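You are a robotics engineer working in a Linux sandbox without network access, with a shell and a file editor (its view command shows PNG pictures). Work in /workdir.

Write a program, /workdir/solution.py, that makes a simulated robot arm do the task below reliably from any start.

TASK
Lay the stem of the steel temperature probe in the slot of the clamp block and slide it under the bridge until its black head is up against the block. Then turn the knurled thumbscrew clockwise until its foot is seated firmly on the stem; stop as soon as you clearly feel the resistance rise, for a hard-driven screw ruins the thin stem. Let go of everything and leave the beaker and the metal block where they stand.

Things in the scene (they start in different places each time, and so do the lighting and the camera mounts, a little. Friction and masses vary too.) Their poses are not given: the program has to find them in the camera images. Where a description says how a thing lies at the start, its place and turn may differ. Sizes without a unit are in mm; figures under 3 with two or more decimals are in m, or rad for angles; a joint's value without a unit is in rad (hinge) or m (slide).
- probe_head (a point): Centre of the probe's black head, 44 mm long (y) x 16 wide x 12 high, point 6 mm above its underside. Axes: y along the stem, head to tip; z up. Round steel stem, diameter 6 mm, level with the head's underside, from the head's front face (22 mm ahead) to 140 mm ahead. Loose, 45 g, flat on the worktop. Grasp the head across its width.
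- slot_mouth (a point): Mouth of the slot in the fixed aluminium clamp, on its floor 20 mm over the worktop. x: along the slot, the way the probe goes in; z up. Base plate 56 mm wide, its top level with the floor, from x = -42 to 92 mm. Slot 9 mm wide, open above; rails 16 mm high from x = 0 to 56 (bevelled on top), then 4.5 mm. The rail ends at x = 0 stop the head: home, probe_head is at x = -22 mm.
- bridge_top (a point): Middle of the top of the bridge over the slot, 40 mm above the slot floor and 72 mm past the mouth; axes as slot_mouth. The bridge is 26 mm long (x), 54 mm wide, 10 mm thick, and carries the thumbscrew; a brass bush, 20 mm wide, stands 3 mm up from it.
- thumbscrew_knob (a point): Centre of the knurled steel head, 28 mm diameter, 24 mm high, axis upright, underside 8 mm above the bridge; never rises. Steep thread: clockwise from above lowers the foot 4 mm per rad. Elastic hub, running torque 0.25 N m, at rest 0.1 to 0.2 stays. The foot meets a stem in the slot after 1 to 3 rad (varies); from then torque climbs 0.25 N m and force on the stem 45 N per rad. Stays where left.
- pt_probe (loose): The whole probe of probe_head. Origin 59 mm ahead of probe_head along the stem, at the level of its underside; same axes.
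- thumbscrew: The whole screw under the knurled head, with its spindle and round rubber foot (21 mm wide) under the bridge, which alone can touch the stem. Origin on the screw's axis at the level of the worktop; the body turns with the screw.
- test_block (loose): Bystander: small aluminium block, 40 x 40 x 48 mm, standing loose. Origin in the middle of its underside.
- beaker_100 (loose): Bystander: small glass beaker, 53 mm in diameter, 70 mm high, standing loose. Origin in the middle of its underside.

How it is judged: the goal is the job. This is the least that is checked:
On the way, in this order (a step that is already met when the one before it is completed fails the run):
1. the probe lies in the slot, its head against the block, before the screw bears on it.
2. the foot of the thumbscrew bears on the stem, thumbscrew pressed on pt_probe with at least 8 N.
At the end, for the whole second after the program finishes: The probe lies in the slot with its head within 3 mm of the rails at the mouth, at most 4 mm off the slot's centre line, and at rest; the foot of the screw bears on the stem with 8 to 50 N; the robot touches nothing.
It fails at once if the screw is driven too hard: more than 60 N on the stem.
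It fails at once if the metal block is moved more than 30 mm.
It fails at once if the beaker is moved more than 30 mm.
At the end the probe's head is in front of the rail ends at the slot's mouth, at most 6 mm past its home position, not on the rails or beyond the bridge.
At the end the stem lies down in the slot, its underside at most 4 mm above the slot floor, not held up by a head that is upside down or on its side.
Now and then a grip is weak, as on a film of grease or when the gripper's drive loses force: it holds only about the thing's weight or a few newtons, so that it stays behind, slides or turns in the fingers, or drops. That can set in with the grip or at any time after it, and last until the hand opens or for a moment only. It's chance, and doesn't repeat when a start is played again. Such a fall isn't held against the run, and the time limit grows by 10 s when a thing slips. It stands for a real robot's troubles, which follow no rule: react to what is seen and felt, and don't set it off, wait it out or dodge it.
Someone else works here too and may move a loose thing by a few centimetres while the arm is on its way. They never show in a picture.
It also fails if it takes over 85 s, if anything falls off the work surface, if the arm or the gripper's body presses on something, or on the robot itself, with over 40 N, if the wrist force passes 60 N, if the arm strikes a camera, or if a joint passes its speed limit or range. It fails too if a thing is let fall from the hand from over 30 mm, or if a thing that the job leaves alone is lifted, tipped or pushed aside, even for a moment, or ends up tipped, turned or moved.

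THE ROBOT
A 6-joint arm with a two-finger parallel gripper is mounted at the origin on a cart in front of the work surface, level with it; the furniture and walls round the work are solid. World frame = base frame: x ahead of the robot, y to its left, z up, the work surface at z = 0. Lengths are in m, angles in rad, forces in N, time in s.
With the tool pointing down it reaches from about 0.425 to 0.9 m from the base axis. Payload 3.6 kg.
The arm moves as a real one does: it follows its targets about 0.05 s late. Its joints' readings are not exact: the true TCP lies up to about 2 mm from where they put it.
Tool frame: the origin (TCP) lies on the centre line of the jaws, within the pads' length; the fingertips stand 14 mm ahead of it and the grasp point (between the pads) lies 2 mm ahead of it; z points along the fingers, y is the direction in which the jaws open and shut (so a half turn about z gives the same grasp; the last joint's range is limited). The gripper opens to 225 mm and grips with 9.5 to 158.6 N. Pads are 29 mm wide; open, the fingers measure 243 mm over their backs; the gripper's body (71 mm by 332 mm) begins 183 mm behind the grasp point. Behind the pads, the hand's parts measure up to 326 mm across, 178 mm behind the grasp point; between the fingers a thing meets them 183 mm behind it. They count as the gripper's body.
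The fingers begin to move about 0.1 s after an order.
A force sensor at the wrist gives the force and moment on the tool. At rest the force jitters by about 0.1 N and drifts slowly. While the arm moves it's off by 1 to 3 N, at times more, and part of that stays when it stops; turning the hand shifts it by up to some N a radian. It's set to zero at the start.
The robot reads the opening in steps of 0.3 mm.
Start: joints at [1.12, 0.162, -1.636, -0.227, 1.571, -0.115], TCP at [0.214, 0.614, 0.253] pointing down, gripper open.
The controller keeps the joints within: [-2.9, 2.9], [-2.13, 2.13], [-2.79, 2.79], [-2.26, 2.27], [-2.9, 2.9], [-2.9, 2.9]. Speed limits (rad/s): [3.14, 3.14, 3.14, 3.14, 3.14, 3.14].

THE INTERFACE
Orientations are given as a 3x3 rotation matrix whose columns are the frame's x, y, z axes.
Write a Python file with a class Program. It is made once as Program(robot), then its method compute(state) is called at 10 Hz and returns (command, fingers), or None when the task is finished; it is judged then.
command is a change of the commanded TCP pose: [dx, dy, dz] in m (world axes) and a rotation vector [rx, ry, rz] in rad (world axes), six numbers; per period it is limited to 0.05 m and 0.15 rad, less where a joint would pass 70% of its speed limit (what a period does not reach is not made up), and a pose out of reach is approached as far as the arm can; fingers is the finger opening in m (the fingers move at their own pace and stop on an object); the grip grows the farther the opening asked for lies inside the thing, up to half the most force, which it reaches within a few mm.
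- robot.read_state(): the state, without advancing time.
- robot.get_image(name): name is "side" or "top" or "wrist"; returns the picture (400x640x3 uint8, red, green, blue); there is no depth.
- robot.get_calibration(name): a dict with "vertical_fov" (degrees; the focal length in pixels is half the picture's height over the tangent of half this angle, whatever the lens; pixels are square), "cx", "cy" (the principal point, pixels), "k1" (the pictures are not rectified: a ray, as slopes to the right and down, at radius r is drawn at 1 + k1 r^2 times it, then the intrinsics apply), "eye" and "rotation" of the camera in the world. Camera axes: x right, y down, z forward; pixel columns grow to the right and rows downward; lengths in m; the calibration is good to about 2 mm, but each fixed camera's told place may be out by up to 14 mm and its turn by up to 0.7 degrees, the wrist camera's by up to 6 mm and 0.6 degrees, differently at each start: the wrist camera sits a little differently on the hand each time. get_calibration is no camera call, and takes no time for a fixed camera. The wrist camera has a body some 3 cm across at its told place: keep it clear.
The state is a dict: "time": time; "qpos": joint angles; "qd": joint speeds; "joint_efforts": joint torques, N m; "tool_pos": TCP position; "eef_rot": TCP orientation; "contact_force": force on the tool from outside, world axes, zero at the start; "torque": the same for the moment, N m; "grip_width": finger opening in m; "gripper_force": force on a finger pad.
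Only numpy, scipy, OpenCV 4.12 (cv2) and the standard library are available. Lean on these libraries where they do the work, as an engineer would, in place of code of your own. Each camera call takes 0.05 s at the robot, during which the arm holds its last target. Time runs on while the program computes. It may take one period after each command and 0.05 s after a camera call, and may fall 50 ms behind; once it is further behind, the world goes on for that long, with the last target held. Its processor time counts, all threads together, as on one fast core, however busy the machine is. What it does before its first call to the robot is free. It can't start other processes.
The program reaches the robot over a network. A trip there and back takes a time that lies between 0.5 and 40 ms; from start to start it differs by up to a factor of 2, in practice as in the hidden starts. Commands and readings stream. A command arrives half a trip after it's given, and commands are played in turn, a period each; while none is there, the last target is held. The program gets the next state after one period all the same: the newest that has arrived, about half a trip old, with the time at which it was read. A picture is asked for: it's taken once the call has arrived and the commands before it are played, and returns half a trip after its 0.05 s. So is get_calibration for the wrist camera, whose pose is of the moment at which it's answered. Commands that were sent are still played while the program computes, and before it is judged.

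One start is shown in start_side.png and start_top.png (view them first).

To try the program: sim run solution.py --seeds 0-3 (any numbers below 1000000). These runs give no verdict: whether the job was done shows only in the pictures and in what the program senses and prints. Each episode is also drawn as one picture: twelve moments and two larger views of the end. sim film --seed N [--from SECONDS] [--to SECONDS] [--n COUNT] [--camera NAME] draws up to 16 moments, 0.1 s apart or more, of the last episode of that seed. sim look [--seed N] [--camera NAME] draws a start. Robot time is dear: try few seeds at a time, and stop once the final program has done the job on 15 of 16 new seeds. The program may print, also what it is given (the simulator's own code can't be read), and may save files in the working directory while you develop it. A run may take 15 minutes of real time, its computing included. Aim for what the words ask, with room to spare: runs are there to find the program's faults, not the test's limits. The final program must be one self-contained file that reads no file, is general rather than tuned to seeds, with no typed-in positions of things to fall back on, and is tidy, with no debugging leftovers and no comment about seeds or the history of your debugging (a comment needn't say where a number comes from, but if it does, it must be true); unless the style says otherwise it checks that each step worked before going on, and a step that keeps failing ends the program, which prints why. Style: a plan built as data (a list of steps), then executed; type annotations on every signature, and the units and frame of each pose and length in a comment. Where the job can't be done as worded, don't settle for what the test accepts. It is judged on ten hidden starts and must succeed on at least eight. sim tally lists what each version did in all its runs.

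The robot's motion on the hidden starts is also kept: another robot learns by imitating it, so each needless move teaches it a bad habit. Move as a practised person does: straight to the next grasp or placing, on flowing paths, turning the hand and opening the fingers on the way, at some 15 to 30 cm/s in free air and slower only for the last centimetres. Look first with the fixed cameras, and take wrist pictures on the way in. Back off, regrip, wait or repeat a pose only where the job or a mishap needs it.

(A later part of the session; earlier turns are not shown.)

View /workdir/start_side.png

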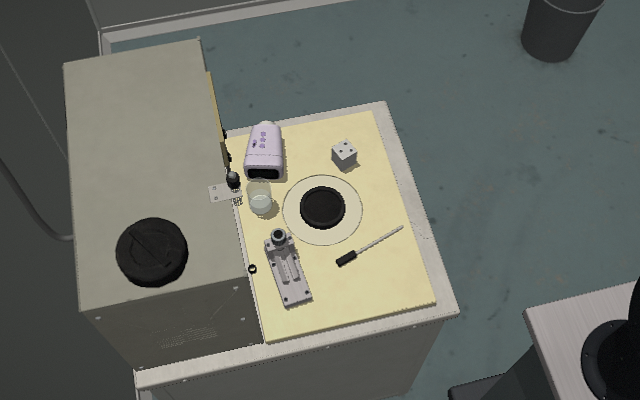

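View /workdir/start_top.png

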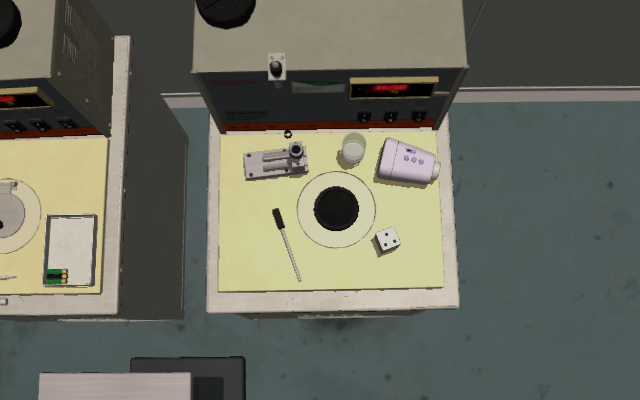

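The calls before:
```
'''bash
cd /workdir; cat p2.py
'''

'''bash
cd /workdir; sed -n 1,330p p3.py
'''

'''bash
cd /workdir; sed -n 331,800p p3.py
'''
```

```text


def clutter_map(picture: Picture, probe: Array) -> tuple[Overhead, Array]:
    """The worktop from above, and how near (0 to 1) each cell is to anything but the probe."""
    view = Overhead(picture, WORKTOP + [[-0.05], [0.05]], 0.0)
    smooth = np.log(cv2.medianBlur(view.grey.astype(np.uint8), 11).astype(np.float32) + 40)
    edges = (cv2.morphologyEx(smooth, cv2.MORPH_GRADIENT, np.ones((7, 7))) > 0.1).astype(np.float32)
    ends = view.cells(to_world(probe, [[-HEAD_HALF, 0, 0], [STEM_END, 0, 0]])).astype(int)
    cv2.line(edges, tuple(ends[0]), tuple(ends[1]), 0.0, 50)
    return view, cv2.blur(cv2.dilate(edges, np.ones((15, 15))), (31, 31))


# ---------------------------------------------------------------------------------- planning

VIEW_OPENING = 0.11  # m, wide enough to see a probe that is not quite where it was
PROBE_OPENING, PROBE_GRIP = 0.040, 0.008  # m, finger orders
KNOB_OPENING, KNOB_GRIP = 0.046, 0.020  # m, finger orders
KNOB_PINCH = 0.010  # m, how far the fingertips reach down the knob
GOOD_STROKE = 1.15  # rad
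TIP_CLEARANCE = 0.002  # m, from the fingertips' low corner to the underside of the head they hold
SAFE_ROOM, LEAST_ROOM = 0.010, 0.003  # m, between hand and furniture: wanted, and the least accepted
POSE_SCALE = np.array([1, 1, 1, 0.12, 0.25])  # m per unit of each coordinate of a hand pose
LEANS = np.radians(np.arange(0.0, 45.0))

# Stations of the probe on its way in: x of the head (m, clamp frame), height of the head's
# underside over the slot's floor (m), and dip of the stem (rad).
HOVER = (-0.094, 0.066, 0.20)
ENTRY = (-0.089, 0.021, 0.135)
UNDER = (-0.068, 0.005, 0.025)
RESTING = (-0.058, 0.0025, 0.01)  # from here on the probe stays put when let go
HOME = (-HEAD_HALF, 0.002, 0.007)


@dataclass(frozen=True)
class Grip:
    """A way to take the probe by its head."""
    place: Array  # of the probe, with the hand's yaw as its heading
    base: float  # m, height of what the head lies on
    lean: float  # rad
    fit_to_lay: bool  # False if the probe must first be put down elsewhere and taken again

    @property
    def pose(self) -> Array:
        """The hand pose that takes it."""
        return grip_poses(self.place, self.lean, self.base)


def grip_poses(place: Array, lean: Array | float, height: float = 0.0, dip: float = 0.0) -> Array:
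    """Hand poses that hold the head at these leans, for a probe at this place, height (m) and dip."""
    place, lean = np.asarray(place), np.asarray(lean)
    forward = np.sign(lean) * TIP_HALF_WIDTH * (np.cos(lean) - 1) - TIP_REACH * np.sin(lean)
    up = TIP_CLEARANCE + TIP_HALF_WIDTH * np.abs(np.sin(lean)) + TIP_REACH * np.cos(lean)
    forward, up = forward * np.cos(dip) + up * np.sin(dip), up * np.cos(dip) - forward * np.sin(dip)
    x, y, turn = np.moveaxis(place, -1, 0)
    return np.stack(np.broadcast_arrays(x + forward * np.cos(turn), y + forward * np.sin(turn), height + up,
                                        turn, lean - dip), -1)


def held_frames(poses: Array, lean: float) -> tuple[Array, Array]:
    """Origins (m, world) and axes of a probe that the hand took at this lean and holds at these poses."""
    taken = grip_poses(np.zeros(3), lean)
    axes = tool_axes(poses) @ tool_axes(taken).T
    return poses[..., :3] - axes @ taken[:3], axes


def station_poses(clamp: Array, station: Sequence[float], lean: Array | float) -> Array:
    """Hand poses that hold the probe at a station."""
    x, height, dip = station
    return grip_poses(np.append(to_world(clamp, [x, 0, 0])[:2], clamp[2]), lean, FLOOR + height, dip)


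def push_pose(clamp: Array, x: float) -> Array:
    """The roomiest hand pose with the shut fingertips' front edge at x (m, clamp frame), level with the head."""
    leans = LEANS[10:]
    edge = to_world(clamp, [x, 0.0, FLOOR + 0.005])
    poses = np.column_stack([np.tile(edge, (len(leans), 1)), np.full_like(leans, clamp[2]), leans])
    poses[:, :3] -= tool_axes(poses) @ [TIP_HALF_WIDTH, 0.0, TIP_REACH]
    return poses[np.argmax(np.minimum(room(poses), 2.5 * SAFE_ROOM) - 0.002 * np.abs(leans - 0.5))]


def lay_merit(clamp: Array) -> Array:
    """Merit of each of LEANS for laying the probe: room to spare (m), more if it goes right home."""
    hover, entry, resting, home = (room(station_poses(clamp, s, LEANS)) for s in (HOVER, ENTRY, RESTING, HOME))
    way_in = np.minimum.reduce([hover, entry, resting])
    direct = np.minimum(way_in, home)
    return np.where(direct > SAFE_ROOM, 1 + np.minimum(direct, 2 * SAFE_ROOM), np.minimum(way_in, 2 * SAFE_ROOM))


def grip_room(poses: Array, clamp: Array) -> Array:
    """Room (m) for the open hand at N poses on the worktop, by the furniture and by the clamp."""
    beside = clamp_gap(clamp, poses[:, :3], tool_axes(poses), finger_boxes(PROBE_OPENING))
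    return np.minimum(room(poses), beside + SAFE_ROOM / 2)


def lies_free(probe: Array, clamp: Array) -> bool:
    """Whether a probe at this place lies flat on the worktop, clear of the clamp."""
    return clamp_gap(clamp, to_world(probe, np.zeros((1, 3))), place_axes(probe)[None], PROBE_BOXES)[0] > -0.002


def lies_in_slot(probe: Array, clamp: Array) -> bool:
    """Whether a probe at this place lies in the slot, far enough in to be pushed home."""
    x, y, _ = to_local(clamp, to_world(probe, [0, 0, 0]))
    return -0.064 < x < -0.016 and abs(y) < 0.006 and abs(wrap(probe[2] - clamp[2])) < 0.12


def plan_grip(probe: Array, base: float, clamp: Array, habit: float) -> Grip:
    """How to take the probe lying at height base (m); habit is the lean (rad) to keep to if it can be."""
    merit = lay_merit(clamp)
    turns = wrap(probe[2]) - probe[2] + np.array([0.0, -2 * np.pi])
    if lies_free(probe, clamp):
        free = np.array([grip_room(grip_poses(probe + [0, 0, turn], LEANS), clamp) > SAFE_ROOM for turn in turns])
        enough = max(min(merit.max() - 0.002, SAFE_ROOM), LEAST_ROOM)
        scores = np.where(free & (merit >= enough), merit - 0.01 * np.abs(LEANS - habit), -1.0)
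        if scores.max() > 0:
            i, j = np.unravel_index(scores.argmax(), scores.shape)
            return Grip(probe + [0, 0, turns[i]], base, LEANS[j], True)
    # Any grip will do to move the probe; jaws that come askew square it up as they shut.
    turn, skew, lean = (a.ravel() for a in np.meshgrid(turns, np.arange(-4, 5) * 0.08, np.arange(-6, 9) * 0.1))
    places = probe + np.outer(turn + skew, [0, 0, 1])
    rooms = grip_room(grip_poses(places, lean, base), clamp)
    cost = (4 * np.abs(skew) + np.abs(lean - 0.1) + 0.1 * np.abs(places[:, 2] - clamp[2])
            + 300 * np.maximum(1.5 * SAFE_ROOM - rooms, 0))
    best = cost.argmin()
    if rooms[best] < LEAST_ROOM:
        raise Setback("the hand cannot get at the probe's head")
    return Grip(places[best], base, lean[best], False)


def plan_turning(probe: Array, lean: float, clamp: Array, view: Overhead, clutter: Array) -> Array:
    """A clear place near the probe, held at this lean, where it can be taken as laying it needs."""
    needed = LEANS[np.argmax(lay_merit(clamp) - 0.002 * LEANS)]
    xs, ys = (np.arange(low, high, 0.02) for low, high in WORKTOP.T)
    places = np.stack(np.meshgrid(xs, ys[np.abs(ys - probe[1]) < 0.17], np.arange(-3.6, 2.0, 0.2)), -1).reshape(-1, 3)
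    for x, margin in ((0.0, 0.03), (STEM_END, 0.005)):
        ends = places[:, :2] + x * heading(places[:, 2])[:, :2]
        places = places[np.all((ends > WORKTOP[0] + margin) & (ends < WORKTOP[1] - margin), 1)]
    sweep = probe + (places - probe)[:, None] * np.linspace(0.2, 1, 7)[:, None]
    points = (sweep * [1, 1, 0])[:, :, None] + heading(sweep[..., 2])[:, :, None] * np.linspace(-0.03, STEM_END, 6)[:, None]
    near = view.sample(clutter, points.reshape(len(places), -1, 3)).reshape(points.shape[:3]).max(2)
    cost = (5 * np.linalg.norm(places[:, :2] - probe[:2], axis=1) + np.abs(places[:, 2] - probe[2])
            + 0.6 * np.abs(places[:, 2] - clamp[2]) + 5 * near[:, -1] + near.max(1))
    for batch in np.array_split(places[np.argsort(cost)], max(len(places) // 100, 1)):
        for wanted in (needed + 0.03, lean):
            batch = batch[grip_room(grip_poses(batch, wanted), clamp) > 1.6 * SAFE_ROOM] if len(batch) else batch
        if len(batch):
            batch = batch[clamp_gap(clamp, *held_frames(grip_poses(batch, lean), lean), PROBE_BOXES) > 0.02]
        if len(batch):
            return batch[0]
    raise Setback("there is no clear place to turn the probe")


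def knob_poses(knob: Array, yaw: Array | float, lean: float) -> Array:
    """Hand poses with the fingertips round the knob whose top is at this point (m, world)."""
    poses = np.stack(np.broadcast_arrays(*knob, yaw, lean), -1)
    poses[..., :3] -= TIP_REACH * tool_axes(poses)[..., 2] + [0.0, 0.0, KNOB_PINCH]
    return poses


def plan_strokes(knob: Array) -> tuple[float, float, float]:
    """Lean, first yaw and last yaw (rad) of the hand's strokes on the knob at this point (m, world).

    Leaning lengthens the stroke but turns the force sensor's noise into noise on the torque.
    """
    yaws, best = np.arange(-2.0, 2.0, 0.04), (-np.inf, 0.0, 0.0, 0.0)
    for lean in np.arange(0.0, 0.46, 0.05):
        free = room(knob_poses(knob, yaws, lean)) > SAFE_ROOM
        edges = np.flatnonzero(np.diff(np.concatenate([[0], free, [0]]))).reshape(-1, 2)
        for first, last in edges:
            low, high = yaws[first], yaws[last - 1]
            best = max(best, (2 * min(high - low, GOOD_STROKE) + 0.2 * (high - low) - lean, lean, high, low))
    if best[2] - best[3] < 0.4:
        raise Setback("there is no room to turn the thumbscrew")
    return best[1:]


def blending(vias: int, count: int) -> Array:
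    """Weights of the vias at count points along a flowing path that rounds off all but its ends."""
    degree = min(vias - 1, 2)
    knots = np.concatenate([np.zeros(degree), np.linspace(0, 1, vias - degree + 1), np.ones(degree)])
    return BSpline(knots, np.eye(vias), degree)(np.linspace(0, 1, count))


def curve(*vias: Array) -> Array:
    """Closely spaced poses along the flowing path of some vias."""
    return blending(len(vias), 140) @ np.array(vias)


def raised(pose: Array, up: float, back: float = 0.0) -> Array:
    """A pose lifted by up (m) and drawn back (m) along the fingers."""
    return pose + np.append([0, 0, up] - back * tool_axes(pose)[:, 2], [0, 0])


def route(leave: Sequence[Array], arrive: Sequence[Array], clamp: Array, opening: float,
          held: Optional[float] = None) -> Array:
    """A direct, clear path through two runs of vias; held is the lean of a probe in the hand."""
    middle = np.linspace(leave[-1], arrive[0], 4)[1:3]
    polar = np.linspace(*([np.hypot(p[0], p[1]), np.arctan2(p[1], p[0])] for p in (leave[-1], arrive[0])), 4)[1:3]
    middle[:, :2] = polar[:, :1] * heading(polar[:, 1])[:, :2]
    weights = blending(len(leave) + 2 + len(arrive), 30)

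    def vias(x: Array) -> Array:
        return np.array([*leave, *(middle + x.reshape(2, 5) / POSE_SCALE), *arrive])

    def gaps(poses: Array) -> Array:
        """Margins (m) that must be kept, then that of a held probe's middle inside the bench's edge."""
        axes = tool_axes(poses)
        found = [box_gap(poses[:, :3], axes, HAND_BOXES, FURNITURE), 0.2 * joint_slack(poses), poses[:, 2] - TIP_REACH,
                 clamp_gap(clamp, poses[:, :3], axes, finger_boxes(opening))]
        if held is not None:
            frames = held_frames(poses, held)
            found += [clamp_gap(clamp, *frames, PROBE_BOXES), box_gap(*frames, PROBE_BOXES, FURNITURE),
                      WORKTOP[1, 1] + 0.02 - (frames[0] + 0.05 * frames[1][..., 0])[:, 1]]
        return np.stack(found, 1)

    # The ends are given, so the room asked for shrinks to theirs on the way to them.
    plain = weights @ vias(np.zeros(10))
    ends = gaps(plain[[0, -1]])
    away = [np.linalg.norm((plain - plain[i]) * POSE_SCALE, axis=1)[:, None] for i in (0, -1)]
    wanted = np.minimum(np.minimum(0.8 * ends[0] + 0.07 * away[0], 0.8 * ends[1] + 0.07 * away[1]), 0.03)

    def residuals(xs: Array) -> Array:
        poses = np.concatenate([weights @ vias(x) for x in xs])
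        short = np.maximum(wanted - gaps(poses).reshape(len(xs), *wanted.shape), 0).reshape(len(xs), -1)
        return np.hstack([12 * short, xs, xs[:, :5] - xs[:, 5:]])

    def jacobian(x: Array) -> Array:
        values = residuals(np.vstack([x, x + 0.001 * np.eye(10)]))
        return (values[1:] - values[0]).T / 0.001

    bend = np.zeros(10)
    if residuals(bend[None]).max() > 0.01:
        bend = least_squares(lambda x: residuals(x[None])[0], bend, jacobian, x_scale=0.03, ftol=0.02, max_nfev=10).x
    path = curve(*vias(bend))
    if np.any((gaps(path[::2]) < np.minimum(ends.min(0) - 0.002, 0.002))[:, :6]):
        raise Setback("there is no clear path")
    return path


def timed(path: Array, speed: Array | float, start: float = 0.0, end: float = 0.0) -> Array:
    """One pose per period along a path, within the TCP speed (m/s); start and end speeds are in m/s too."""
    steps = np.diff(path, axis=0)
    # Lengths in m of TCP travel; turning and joint motion are counted at their share of full speed.
    lengths = np.maximum.reduce([np.linalg.norm(steps[:, :3], axis=1),
                                 np.linalg.norm(steps[:, 3:], axis=1) * FULL_SPEED / TURN_SPEED,
                                 np.abs(np.diff(joints(path), axis=0)).max(1) * FULL_SPEED / JOINT_SPEED]) + 1e-9
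    along = np.concatenate([[0], np.cumsum(lengths)])
    limit = np.full(len(path), speed) ** 2
    bends = np.linalg.norm(np.diff(steps[:, :3] / lengths[:, None], axis=0), axis=1) / lengths[1:]
    limit[1:-1] = np.minimum(limit[1:-1], np.maximum(1.5 * ACCELERATION / (bends + 1e-9), 0.03 ** 2))
    limit[0], limit[-1] = start ** 2, end ** 2
    pace = np.sqrt(np.min(limit + 2 * ACCELERATION * np.abs(along[:, None] - along), axis=1))
    times = np.concatenate([[0], np.cumsum(2 * lengths / (pace[1:] + pace[:-1]))])
    ticks = np.linspace(0, times[-1], max(int(np.ceil(times[-1] / PERIOD - 0.05)), 1) + 1)[1:]
    return np.column_stack([np.interp(ticks, times, column) for column in path.T])


def easing(path: Array, slow: float, within: float, fast: float = FULL_SPEED) -> Array:
    """Speed limits (m/s) along a path: slow over its last stretch (m), fast before that."""
    return np.where(np.linalg.norm(path[:, :3] - path[-1, :3], axis=1) < within, slow, fast)
```

```text


# ------------------------------------------------------------------------------------- feel

TORQUE_SLOPE = 0.25  # N m per rad of the screw once its foot is on the stem
SEAT_TURN = 0.52  # rad past first touch at which to brake; the arm's lag makes it some 28 N
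SLIP_TORQUE = 0.12  # N m; a turning screw takes about twice this
SCREW_SPEED = 0.7  # rad/s
WIND_UP = 0.1  # rad that the elastic hub takes up at the start of a stroke


class Screw:
    """What has been felt of the thumbscrew: a level running torque, then a steady climb."""

    def __init__(self) -> None:
        self.turned = 0.0  # rad, clockwise
        self.samples: list[tuple[float, float]] = []  # turn (rad), torque (N m)

    def past_touch(self, noise: float) -> float:
        """Likely turn (rad) since the foot met the stem, given the noise (N m) on one sample."""
        if len(self.samples) < 8:
            return 0.0
        turns, torques = np.array(self.samples).T
        touches = np.arange(0.8, max(3.4, self.turned + 0.3), 0.02)
        level = torques - TORQUE_SLOPE * np.maximum(turns - touches[:, None], 0)
        misfit = np.minimum((level - np.median(level, axis=1, keepdims=True)) / noise, 4.0).clip(-3.0) ** 2
        likelihood = np.exp(-(misfit.sum(1) - misfit.sum(1).min()) / 2)
        return float(likelihood @ np.maximum(self.turned - touches, 0) / likelihood.sum())

    def forget(self, count: int) -> None:
        """Drop the latest samples, and the turn that went with them: the fingers were slipping."""
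        self.turned = self.samples[-count][0] - SCREW_SPEED * PERIOD
        del self.samples[-count:]


# -------------------------------------------------------------------------------- execution

BUMP = 18.0  # N at the wrist that stops a move
TOUCH = 4.0  # N that tell that the head has met the rails
SLIP = 0.0016  # m by which the held head's front edge may seem to move


class Arm:
    """Sends hand poses to the robot a period at a time, and keeps what it senses."""

    def __init__(self, robot: Any, state: dict) -> None:
        self.robot, self.state = robot, state
        origin, axes = state["tool_pos"], state["eef_rot"]
        self.pose = np.append(origin, [np.arctan2(axes[1, 0], axes[0, 0]), 0.0])  # last hand pose asked for
        self.velocity = np.zeros(5)  # of that pose, per s
        self.fingers = VIEW_OPENING  # m
        self.exit: list[Array] = []  # hand poses by which the next move must leave
        self.sent = (origin, axes)  # target TCP (m, world) and axes, friction lead included
        self.lead, self.friction = np.zeros(6), np.zeros(6)  # rad per joint
        self.free_readings: list[tuple[Array, Array]] = []  # tool axes and force (N, world), hand empty
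        # The wrist camera in the tool frame: as the robot tells it, and as found.
        self.told_mount = Camera.told(robot.get_calibration("wrist")).moved(-axes.T @ origin, axes.T)
        self.mount = self.told_mount

    def sense(self, state: dict) -> None:
        """Take in a new state."""
        self.state = state
        if state["gripper_force"] < 0.5:
            self.free_readings.append((state["eef_rot"], state["contact_force"]))

    def command(self, pose: Array) -> Command:
        """The order that takes the hand to a pose in one period, with each joint's friction made up for."""
        before, after = joints(np.array([self.pose, pose]))
        friction = np.clip(self.friction + 8 * (after - before), -FRICTION_LEAD, FRICTION_LEAD)
        slow = np.clip(0.5 + (TAKE_OVER_SPEED - np.abs(after - before).max() / PERIOD) / 0.15, 0, 1)
        self.lead = self.lead * np.exp(-slow * PERIOD / TAKE_OVER_TIME) + friction - self.friction
        origin, axes = tool_frame(after + self.lead)
        change = np.concatenate([origin - self.sent[0], Rotation.from_matrix(axes @ self.sent[1].T).as_rotvec()])
        self.pose, self.velocity = pose.copy(), (pose - self.pose) / PERIOD
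        self.sent, self.friction = (origin, axes), friction
        return change, self.fingers

    def work_fingers(self, opening: float, periods: int) -> Motion:
        """Order an opening (m) and hold still for some periods."""
        self.fingers = opening
        for _ in range(periods):
            yield self.command(self.pose)

    def holds_head(self) -> bool:
        """Whether the fingers are as far apart as the head, lying flat, keeps them."""
        return 0.012 < self.state["grip_width"] < 0.018

    def onward(self) -> list[Array]:
        """The first vias of a move that flows on from what the hand is doing."""
        vias, self.exit = [self.pose, *self.exit], []
        return vias if len(vias) > 1 or not self.velocity.any() else [self.pose, self.pose + 0.2 * self.velocity]

    def follow(self, path: Array, speed: Array | float = FULL_SPEED, end: float = 0.0, loaded: bool = False,
               give: Optional[Array] = None) -> Motion:
        """Follow a path, ending at a speed (m/s); give is a direction (world) in which to yield to force."""
        trail, shift, rest = [self.pose], np.zeros(5), self.state["contact_force"]
        for pose in timed(path, speed, float(np.linalg.norm(self.velocity[:3])), end):
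            if give is not None:
                force = (self.state["contact_force"] - rest) @ give
                shift[:3] += 5e-5 * (force - np.clip(force, -2.0, 2.0)) * give
            yield self.command(pose + shift)
            trail.append(self.pose)
            if np.linalg.norm(self.state["contact_force"]) > BUMP:
                for back in trail[-2:-5:-1]:
                    yield self.command(back)
                yield self.command(self.pose)
                raise Setback("the hand ran into something")
            if loaded and not self.holds_head():
                for share in (0.6, 0.5, 0.0):
                    yield self.command(self.pose + share * PERIOD * self.velocity)
                raise Setback("the probe has left the fingers")
        if end == 0:
            self.velocity = np.zeros(5)

    def feel(self, direction: Array, reach: float) -> Motion:
        """Creep in a direction (world) by up to reach (m); returns whether something stopped the hand."""
        step, rest, touched = 0.0007, self.state["contact_force"], False
        while reach > 0 and not touched:
            yield self.command(self.pose + np.append(step * direction, [0, 0]))
            reach, touched = reach - step, (rest - self.state["contact_force"]) @ direction > TOUCH
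        self.velocity = np.zeros(5)
        return touched

    def force_offset(self) -> Array:
        """The force sensor's error (N): a part fixed in the tool frame, then a part fixed in the world."""
        axes, forces = (np.array(column) for column in zip(*self.free_readings))
        model = np.concatenate([axes, np.broadcast_to(np.eye(3), axes.shape)], 2).reshape(-1, 6)

        def misfit(offset: Array) -> Array:
            return np.concatenate([model @ offset - forces.ravel(), 0.3 * offset])

        return least_squares(misfit, np.zeros(6), loss="soft_l1", f_scale=0.7, ftol=1e-4).x

    def wrench(self, offset: Array) -> tuple[Array, float]:
        """Force (N, world) on the hand, and its torque (N m) about the upright through the fingertips."""
        axes = self.state["eef_rot"]
        force = self.state["contact_force"] - axes @ offset[:3] - offset[3:]
        return force, float(self.state["torque"][2] - np.cross((SENSOR_BACK + TIP_REACH) * axes[:, 2], force)[2])

    def look(self) -> Picture:
        """A wrist picture, placed in the world."""
        image = self.robot.get_image("wrist")
        told = Camera.told(self.robot.get_calibration("wrist"))
        axes = told.axes @ self.told_mount.axes.T
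        origin = told.eye - axes @ self.told_mount.eye
        # The picture is taken about 0.3 of the way from the last state to the answer that follows it.
        back = Rotation.from_matrix(self.state["eef_rot"] @ axes.T).as_rotvec()
        return wrist_picture(image, self.mount, origin + 0.7 * (self.state["tool_pos"] - origin),
                             Rotation.from_rotvec(0.7 * back).as_matrix() @ axes, self.state["grip_width"])

    def look_fixed(self, name: str) -> Picture:
        """A picture from a fixed camera."""
        return fixed_picture(self.robot.get_image(name), Camera.told(self.robot.get_calibration(name)))


class Job:
    """The steps of the job and what is known of the scene. A step that does not work raises Setback."""

    def __init__(self, arm: Arm) -> None:
        self.arm = arm
        self.clamp, self.probe = np.zeros(3), np.zeros(3)  # places
        self.base = 0.0  # m, height of what the probe's head lies on
        self.fixed_clamps: dict[str, Array] = {}  # the clamp's place according to each fixed camera
        self.clutter: Optional[tuple[Overhead, Array]] = None
        self.grip = Grip(np.zeros(3), 0.0, 0.0, False)
        self.overhead = False  # whether the hand is already just over the probe
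        self.front: Optional[float] = None  # m, head_front when the fingers shut
        self.home = False  # whether the head is thought to be against the rails
        self.strokes = (0.0, 0.0, 0.0)  # rad: lean, first yaw, last yaw
        self.screw = Screw()

    @property
    def knob(self) -> Array:
        """Middle of the knob's top (m, world)."""
        return to_world(self.clamp, [KNOB_X, 0.0, KNOB_TOP])

    def sight_clamp(self, picture: Picture) -> bool:
        """Refine the clamp's place from a wrist picture; returns whether it was seen."""
        seen = find_clamp(picture, around(to_world(self.clamp, [0.025, 0, 0]), 0.14), self.clamp[2])
        if seen is not None:
            self.clamp = seen
        return seen is not None

    def sight_probe(self, reach: float) -> None:
        """Refine both places from a wrist picture, with the head within reach (m) of where it was."""
        picture = self.arm.look()
        self.sight_clamp(picture)
        seen = find_probe(picture, around(self.probe, reach), self.base, self.probe[2])
        if seen is None:
            raise Setback("the probe is not where it was")
        self.probe = seen

    def sight_held(self, picture: Picture) -> Optional[float]:
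        """The head_front (m) of the probe in the hand."""
        taken = grip_poses(np.zeros(3), self.grip.lean)
        return head_front(replace(picture, camera=self.arm.mount.moved(taken[:3], tool_axes(taken))))

    def check_held(self, picture: Picture) -> None:
        """Make sure that the probe still sits in the fingers as it did when they shut."""
        front = self.sight_held(picture)
        if self.front is not None and (front is None or abs(front - self.front) > SLIP):
            raise Setback("the probe has moved in the fingers")

    def aim(self) -> Array:
        """Choose the grip from what is known now; returns its hand pose."""
        self.grip = plan_grip(self.probe, self.base, self.clamp, self.grip.lean)
        return self.grip.pose

    def survey(self) -> Motion:
        """Find the wrist camera's mount from the pads, and the clamp and the probe with the fixed cameras."""
        arm, probes = self.arm, []
        mount = calibrate_mount(arm.robot.get_image("wrist"), arm.told_mount, arm.state["grip_width"])
        if mount is None:
            raise Setback("the wrist camera does not see the pads")
        arm.mount = mount
        for name in FIXED_CAMERAS:
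            picture = arm.look_fixed(name)
            clamp, probe = find_clamp(picture, WORKTOP + [[-0.04], [0.04]]), find_probe(picture, WORKTOP + [[-0.03], [0.03]])
            if clamp is not None:
                self.fixed_clamps[name] = clamp
            if probe is not None:
                probes.append(probe)
                self.clutter = clutter_map(picture, probe)
        if not self.fixed_clamps or not probes:
            raise Setback("the fixed cameras do not see the " + ("clamp" if probes else "probe"))
        self.clamp, self.probe = mean_place(list(self.fixed_clamps.values())), mean_place(probes)
        yield from ()

    def grasp(self) -> Motion:
        """Come down on the head, looking on the way, and shut the fingers across its width."""
        arm = self.arm
        if not self.overhead:
            pose, arm.fingers = self.aim(), VIEW_OPENING
            above = [raised(pose, 0.115, 0.02), raised(pose, 0.085, 0.005)]
            yield from arm.follow(route(arm.onward(), above, self.clamp, VIEW_OPENING), end=0.09)
            self.sight_probe(0.09)
        self.overhead, self.home = False, False
        pose, arm.fingers = self.aim(), PROBE_OPENING
        path = route(arm.onward(), [raised(pose, 0.04), raised(pose, 0.028)], self.clamp, PROBE_OPENING)
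        yield from arm.follow(path, easing(path, 0.1, 0.04), end=0.05)
        self.sight_probe(0.06)
        pose = self.aim()
        path = route(arm.onward(), [raised(pose, 0.013), pose], self.clamp, PROBE_OPENING)
        yield from arm.follow(path, easing(path, 0.04, 0.012))
        yield from arm.work_fingers(PROBE_GRIP, 4)
        if not arm.holds_head():
            raise Setback("the fingers did not shut on the head")

    def put_down(self, place: Array, leave: Sequence[Array], arrive: Sequence[Array]) -> Motion:
        """Set the held probe down at a place; arrive holds offsets from the hand's last pose on the way there."""
        arm, pose = self.arm, grip_poses(place, self.grip.lean, 0.0005)
        path = route(leave, [pose + offset for offset in arrive] + [pose], self.clamp, HEAD_WIDTH, self.grip.lean)
        yield from arm.follow(path, easing(path, 0.04, 0.008), loaded=True)
        yield from arm.work_fingers(PROBE_OPENING, 2)
        self.probe, self.base, self.overhead, arm.exit = place, 0.0, True, [raised(pose, 0.02)]

    def take_probe(self) -> Motion:
        """Take the probe with the lean that laying it needs, first moving it if it lies badly for that."""
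        for _ in range(3):
            yield from self.grasp()
            if self.grip.fit_to_lay:
                self.front = self.sight_held(self.arm.look())
                return
            pose = self.arm.pose
            leave = [pose, raised(pose, 0.025)]
            if not lies_free(self.probe, self.clamp):
                drawn = pose - np.append(0.05 * heading(pose[3]), [0, 0])
                leave = [pose, raised(pose, 0.005), raised(drawn, 0.02), raised(drawn, 0.08)]
            place = plan_turning(self.grip.place, self.grip.lean, self.clamp, *self.clutter)
            yield from self.put_down(place, leave, [np.array([0, 0, 0.025, 0, 0])])
        raise Setback("no grip on the probe leaves room to lay it")

    def carry_probe(self) -> Motion:
        """Lift the probe over whatever stands about and bring its stem over the slot."""
        arm, hover = self.arm, station_poses(self.clamp, HOVER, self.grip.lean)
        path = route([arm.pose, raised(arm.pose, 0.085)], [raised(hover, 0.015), hover], self.clamp, HEAD_WIDTH, self.grip.lean)
        lifted = np.argmax(path[:, 2] > path[0, 2] + 0.04)
        yield from arm.follow(path[:lifted + 1], end=0.12, loaded=True)
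        picture = arm.look()
        self.check_held(picture)
        yield from arm.follow(path[lifted:], end=0.03, loaded=True)

    def lay_probe(self) -> Motion:
        """Lower the stem into the slot tip first, slide it in as far as the hand has room, and let go."""
        arm, picture = self.arm, self.arm.look()
        self.check_held(picture)
        if not self.sight_clamp(picture):
            raise Setback("the wrist camera does not see the clamp")
        lean, along = self.grip.lean, heading(self.clamp[2])
        right_home = room(station_poses(self.clamp, HOME, lean)[None])[0] > 2 * LEAST_ROOM
        stop = (HOME[0] - 0.0015, *HOME[1:]) if right_home else RESTING
        entry, under, last = (station_poses(self.clamp, station, lean) for station in (ENTRY, UNDER, stop))
        path = curve(arm.pose, (arm.pose + entry) / 2, entry, (entry + under) / 2, under, last)
        if room(path[::4]).min() < LEAST_ROOM / 2:
            raise Setback("at this lean the hand has no room at the slot")
        yield from arm.follow(path, easing(path, 0.02, 0.003, 0.07), end=0.007 * right_home, loaded=True,
                              give=heading(self.clamp[2] + np.pi / 2))
        self.home = right_home and (yield from arm.feel(along, 0.006))
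        self.probe = np.append(to_world(self.clamp, [stop[0], 0, 0])[:2], self.clamp[2])
        yield from arm.work_fingers(0.028, 2)
        self.overhead, arm.exit = True, [raised(arm.pose, 0.02, 0.05)]

    def push_home(self) -> Motion:
        """If the head is short of the rails, push it up to them from behind with the shut fingertips."""
        if self.home:
            return
        arm, along = self.arm, heading(self.clamp[2])
        rear = to_local(self.clamp, to_world(self.probe, [-HEAD_HALF, 0, 0]))[0]
        behind, last = push_pose(self.clamp, rear - 0.008), push_pose(self.clamp, -2 * HEAD_HALF - 0.0015)
        if self.overhead:
            path = curve(arm.pose, behind)
        else:
            arm.fingers = 0.0
            path = route(arm.onward(), [raised(behind, 0.02, 0.04), behind], self.clamp, 0.0)
        self.overhead, arm.exit = False, []
        yield from arm.follow(path, easing(path, 0.08, 0.015))
        yield from arm.work_fingers(0.0, 2)
        path = curve(behind, last)
        yield from arm.follow(path, easing(path, 0.02, 0.003, 0.05), end=0.007)
        self.home = yield from arm.feel(along, 0.006)
        arm.exit = [arm.pose - np.append(0.008 * along, [0, 0]), raised(arm.pose, 0.02, 0.05)]

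    def reach_knob(self) -> Motion:
        """Bring the open fingers round the knob, and see on the way that the head is home."""
        arm, self.overhead = self.arm, False
        self.strokes = lean, first, _ = plan_strokes(self.knob)
        start = knob_poses(self.knob, first, lean)
        path = route(arm.onward(), [raised(start, 0.035, 0.02), raised(start, 0.022, 0.008)], self.clamp, KNOB_OPENING)
        arm.fingers = KNOB_OPENING
        yield from arm.follow(path, end=0.05)
```

```text
        picture = arm.look()
        self.sight_clamp(picture)
        home = to_world(self.clamp, [HOME[0], 0.0, 0.0])
        heads = find_heads(Overhead(picture, around(home, 0.08), FLOOR + HEAD_HEIGHT / 2))
        offsets = [to_local(self.clamp, to_world(head, [0, 0, 0])) - [HOME[0], 0, 0] for head in heads]
        if not (any(abs(x) < 0.0025 and abs(y) < 0.004 for x, y, _ in offsets) if offsets else self.home):
            raise Setback("the head is not up against the block")
        start = knob_poses(self.knob, first, lean)
        yield from arm.follow(curve(*arm.onward(), raised(start, 0.012), start), 0.08)

    def stroke(self, axis: Array) -> Motion:
        """Turn the held knob for one stroke, moving axis (m, world) to where it is felt; returns whether it is seated."""
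        arm, screw, (lean, _, last) = self.arm, self.screw, self.strokes
        offset, noise = arm.force_offset(), 0.02 + 0.1 * np.sin(lean)
        full, count, seated = SCREW_SPEED * PERIOD, 0, False
        screw.turned -= WIND_UP
        while arm.pose[3] - 1.5 * full > last - 0.02 and not seated:
            step = full if count else full / 2
            axis += 2e-5 * arm.wrench(offset)[0]
            yield arm.command(knob_poses(axis, arm.pose[3] - step, lean))
            screw.turned, count = screw.turned + step, count + 1
            force, torque = arm.wrench(offset)
            if np.linalg.norm(force) > 2.2 * BUMP:
                break
            if count > 2:  # by now the hand has stopped gathering speed
                screw.samples.append((screw.turned, torque))
            if count > 4 and np.mean([sample[1] for sample in screw.samples[-3:]]) < SLIP_TORQUE:
                screw.forget(3)
                print("the fingers slip on the knob; gripping it again")
                break
            seated = screw.past_touch(noise) > SEAT_TURN
        yield arm.command(knob_poses(axis, arm.pose[3] - full / 2, lean))
        screw.turned += full / 2
        return seated

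    def seat_screw(self) -> Motion:
        """Turn the knob clockwise, stroke by stroke, until the resistance has clearly risen."""
        arm, axis, (lean, first, last) = self.arm, self.knob, self.strokes
        for _ in range(int(4.0 / (first - last - 0.2)) + 4):
            yield from arm.work_fingers(KNOB_GRIP, 4)
            if not 0.024 < arm.state["grip_width"] < 0.031:
                raise Setback("the fingers did not shut on the knob")
            seated = yield from self.stroke(axis)
            if self.probe_rest: yield from arm.work_fingers(KNOB_GRIP, 6)
            yield from arm.work_fingers(KNOB_OPENING, 2)
            if self.probe_rest: yield from arm.work_fingers(KNOB_OPENING, 5)
            if seated:
                return
            if self.screw.turned > 4.4:
                break
            yield from arm.follow(knob_poses(axis, np.linspace(arm.pose[3], first, 60), lean))
        raise Setback("the resistance of the screw does not rise")
    probe_rest = True

    def withdraw(self) -> Motion:
        """Lift the open hand clear of the knob."""
        yield from self.arm.follow(curve(self.arm.pose, raised(self.arm.pose, 0.02, 0.025)))

    def look_again(self) -> Motion:
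        """Recovery: wait a period before the survey is repeated; returns the step to go on from."""
        yield from self.arm.work_fingers(self.arm.state["grip_width"], 1)
        return "survey the bench"

    def leave_knob(self) -> Motion:
        """Recovery: let go of the knob and rise; returns the step to go on from."""
        yield from self.arm.work_fingers(KNOB_OPENING, 2)
        self.arm.exit = [raised(self.arm.pose, 0.02, 0.025)]
        if self.screw.turned > 4.4:
            raise Setback("the screw has turned past its whole travel")
        return "reach the knob"

    def find_loose_probe(self) -> bool:
        """Look for the probe with every camera; returns whether it was found."""
        for name in ("wrist", *reversed(self.fixed_clamps)):
            picture = self.arm.look() if name == "wrist" else self.arm.look_fixed(name)
            if name != "wrist":  # the clamp, seen from close by since, tells this camera's error
                error = np.append((self.clamp - self.fixed_clamps[name])[:2], 0.0)
                picture = replace(picture, camera=picture.camera.moved(error, np.eye(3)))
            for base in (FLOOR, 0.0):
                area = around(self.knob, 0.2) if base else WORKTOP + [[-0.02], [0.03]]
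                probe = find_probe(picture, area, base)
                if probe is None:
                    continue
                head = to_local(self.clamp, to_world(probe, [0, 0, 0]))
                on_plate = np.all(np.abs(head[:2] - CLAMP_BOXES[0].mean(0)[:2]) < [0.09, 0.03])
                if on_plate or not base:
                    self.probe, self.base = probe, base
                    return True
        return False

    def regain_probe(self) -> Motion:
        """Recovery: put the probe down if it is still held, and find it; returns the step to go on from."""
        arm, self.home, self.overhead = self.arm, False, False
        if arm.holds_head():
            pose, place = arm.pose, self.grip.place
            if np.linalg.norm(pose[:2] - self.grip.pose[:2]) < 0.03:
                yield from self.put_down(place, [pose], [np.array([0, 0, 0.015, 0, 0])])
                return "take the probe"
            # Back out of the slot, rise until even a hanging probe is clear, and draw it down flat.
            depth = max(to_local(self.clamp, held_frames(pose, self.grip.lean)[0])[0] - ENTRY[0], 0.0)
            out = pose - np.append(depth * (pose[2] < FLOOR + 0.05) * heading(pose[3]), [0, 0])
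            arrive = [np.append(0.07 * heading(place[2])[:2], [0.16, 0, 0]), np.array([0, 0, 0.08, 0, 0])]
            yield from self.put_down(place, [pose, out, raised(out, 0.02), raised(out, max(0.19 - pose[2], 0.03))], arrive)
            self.overhead = False
            return "take the probe"
        arm.fingers = PROBE_OPENING
        if arm.pose[2] < 0.09:
            yield from arm.follow(route(arm.onward(), [raised(arm.pose, 0.03, 0.04)], self.clamp, PROBE_OPENING))
        yield from arm.work_fingers(PROBE_OPENING, 2)
        if not self.find_loose_probe():
            aside = np.array([WORKTOP[:, 0].mean(), WORKTOP[1, 1] + 0.1, 0.2, -np.pi / 2, 0.3])
            arm.fingers = VIEW_OPENING
            yield from arm.follow(route(arm.onward(), [aside], self.clamp, VIEW_OPENING))
            if not self.find_loose_probe():
                raise Setback("no camera sees the probe")
        return "push the head home" if self.base and lies_in_slot(self.probe, self.clamp) else "take the probe"


@dataclass(frozen=True)
class Step:
    """One step of the plan, and what to do when it does not work."""
    name: str
    action: Callable[[Job], Motion]
    recovery: Callable[[Job], Motion]  # returns the name of the step to go on from
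    tries: int = 4


PLAN = [
    Step("survey the bench", Job.survey, Job.look_again),
    Step("take the probe", Job.take_probe, Job.regain_probe),
    Step("carry it to the slot", Job.carry_probe, Job.regain_probe),
    Step("lay it in the slot and slide it in", Job.lay_probe, Job.regain_probe),
    Step("push the head home", Job.push_home, Job.regain_probe),
    Step("reach the knob", Job.reach_knob, Job.regain_probe),
    Step("seat the screw", Job.seat_screw, Job.leave_knob),
    Step("let go", Job.withdraw, Job.leave_knob, tries=1),
]


def execute(job: Job, plan: Sequence[Step]) -> Motion:
    """Work through a plan; a step that keeps failing ends the job, with the reason printed."""
    names, failures, index, recovering = [step.name for step in plan], [0] * len(plan), 0, False
    while index < len(plan):
        step = plan[index]
        try:
            if recovering:
                index, recovering = names.index((yield from step.recovery(job))), False
            else:
                yield from step.action(job)
                index += 1
        except Setback as setback:
            failures[index], recovering = failures[index] + 1, True
            print(f"{job.arm.state['time']:.1f} s, {step.name}: {setback}")
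            if failures[index] >= step.tries:
                print(f"Stopped: could not {step.name}.")
                return
    print("Done: the probe is home and the screw is seated on its stem.")


class Program:
    """Runs PLAN, one command per period."""

    def __init__(self, robot: Any) -> None:
        self.robot = robot
        self.job: Optional[Job] = None
        self.commands: Optional[Motion] = None

    def compute(self, state: dict) -> Optional[Command]:
        """The next command and finger opening (m), or None when the job is over."""
        if self.job is None:
            self.job = Job(Arm(self.robot, state))
            self.commands = execute(self.job, PLAN)
        self.job.arm.sense(state)
        return next(self.commands, None)
```

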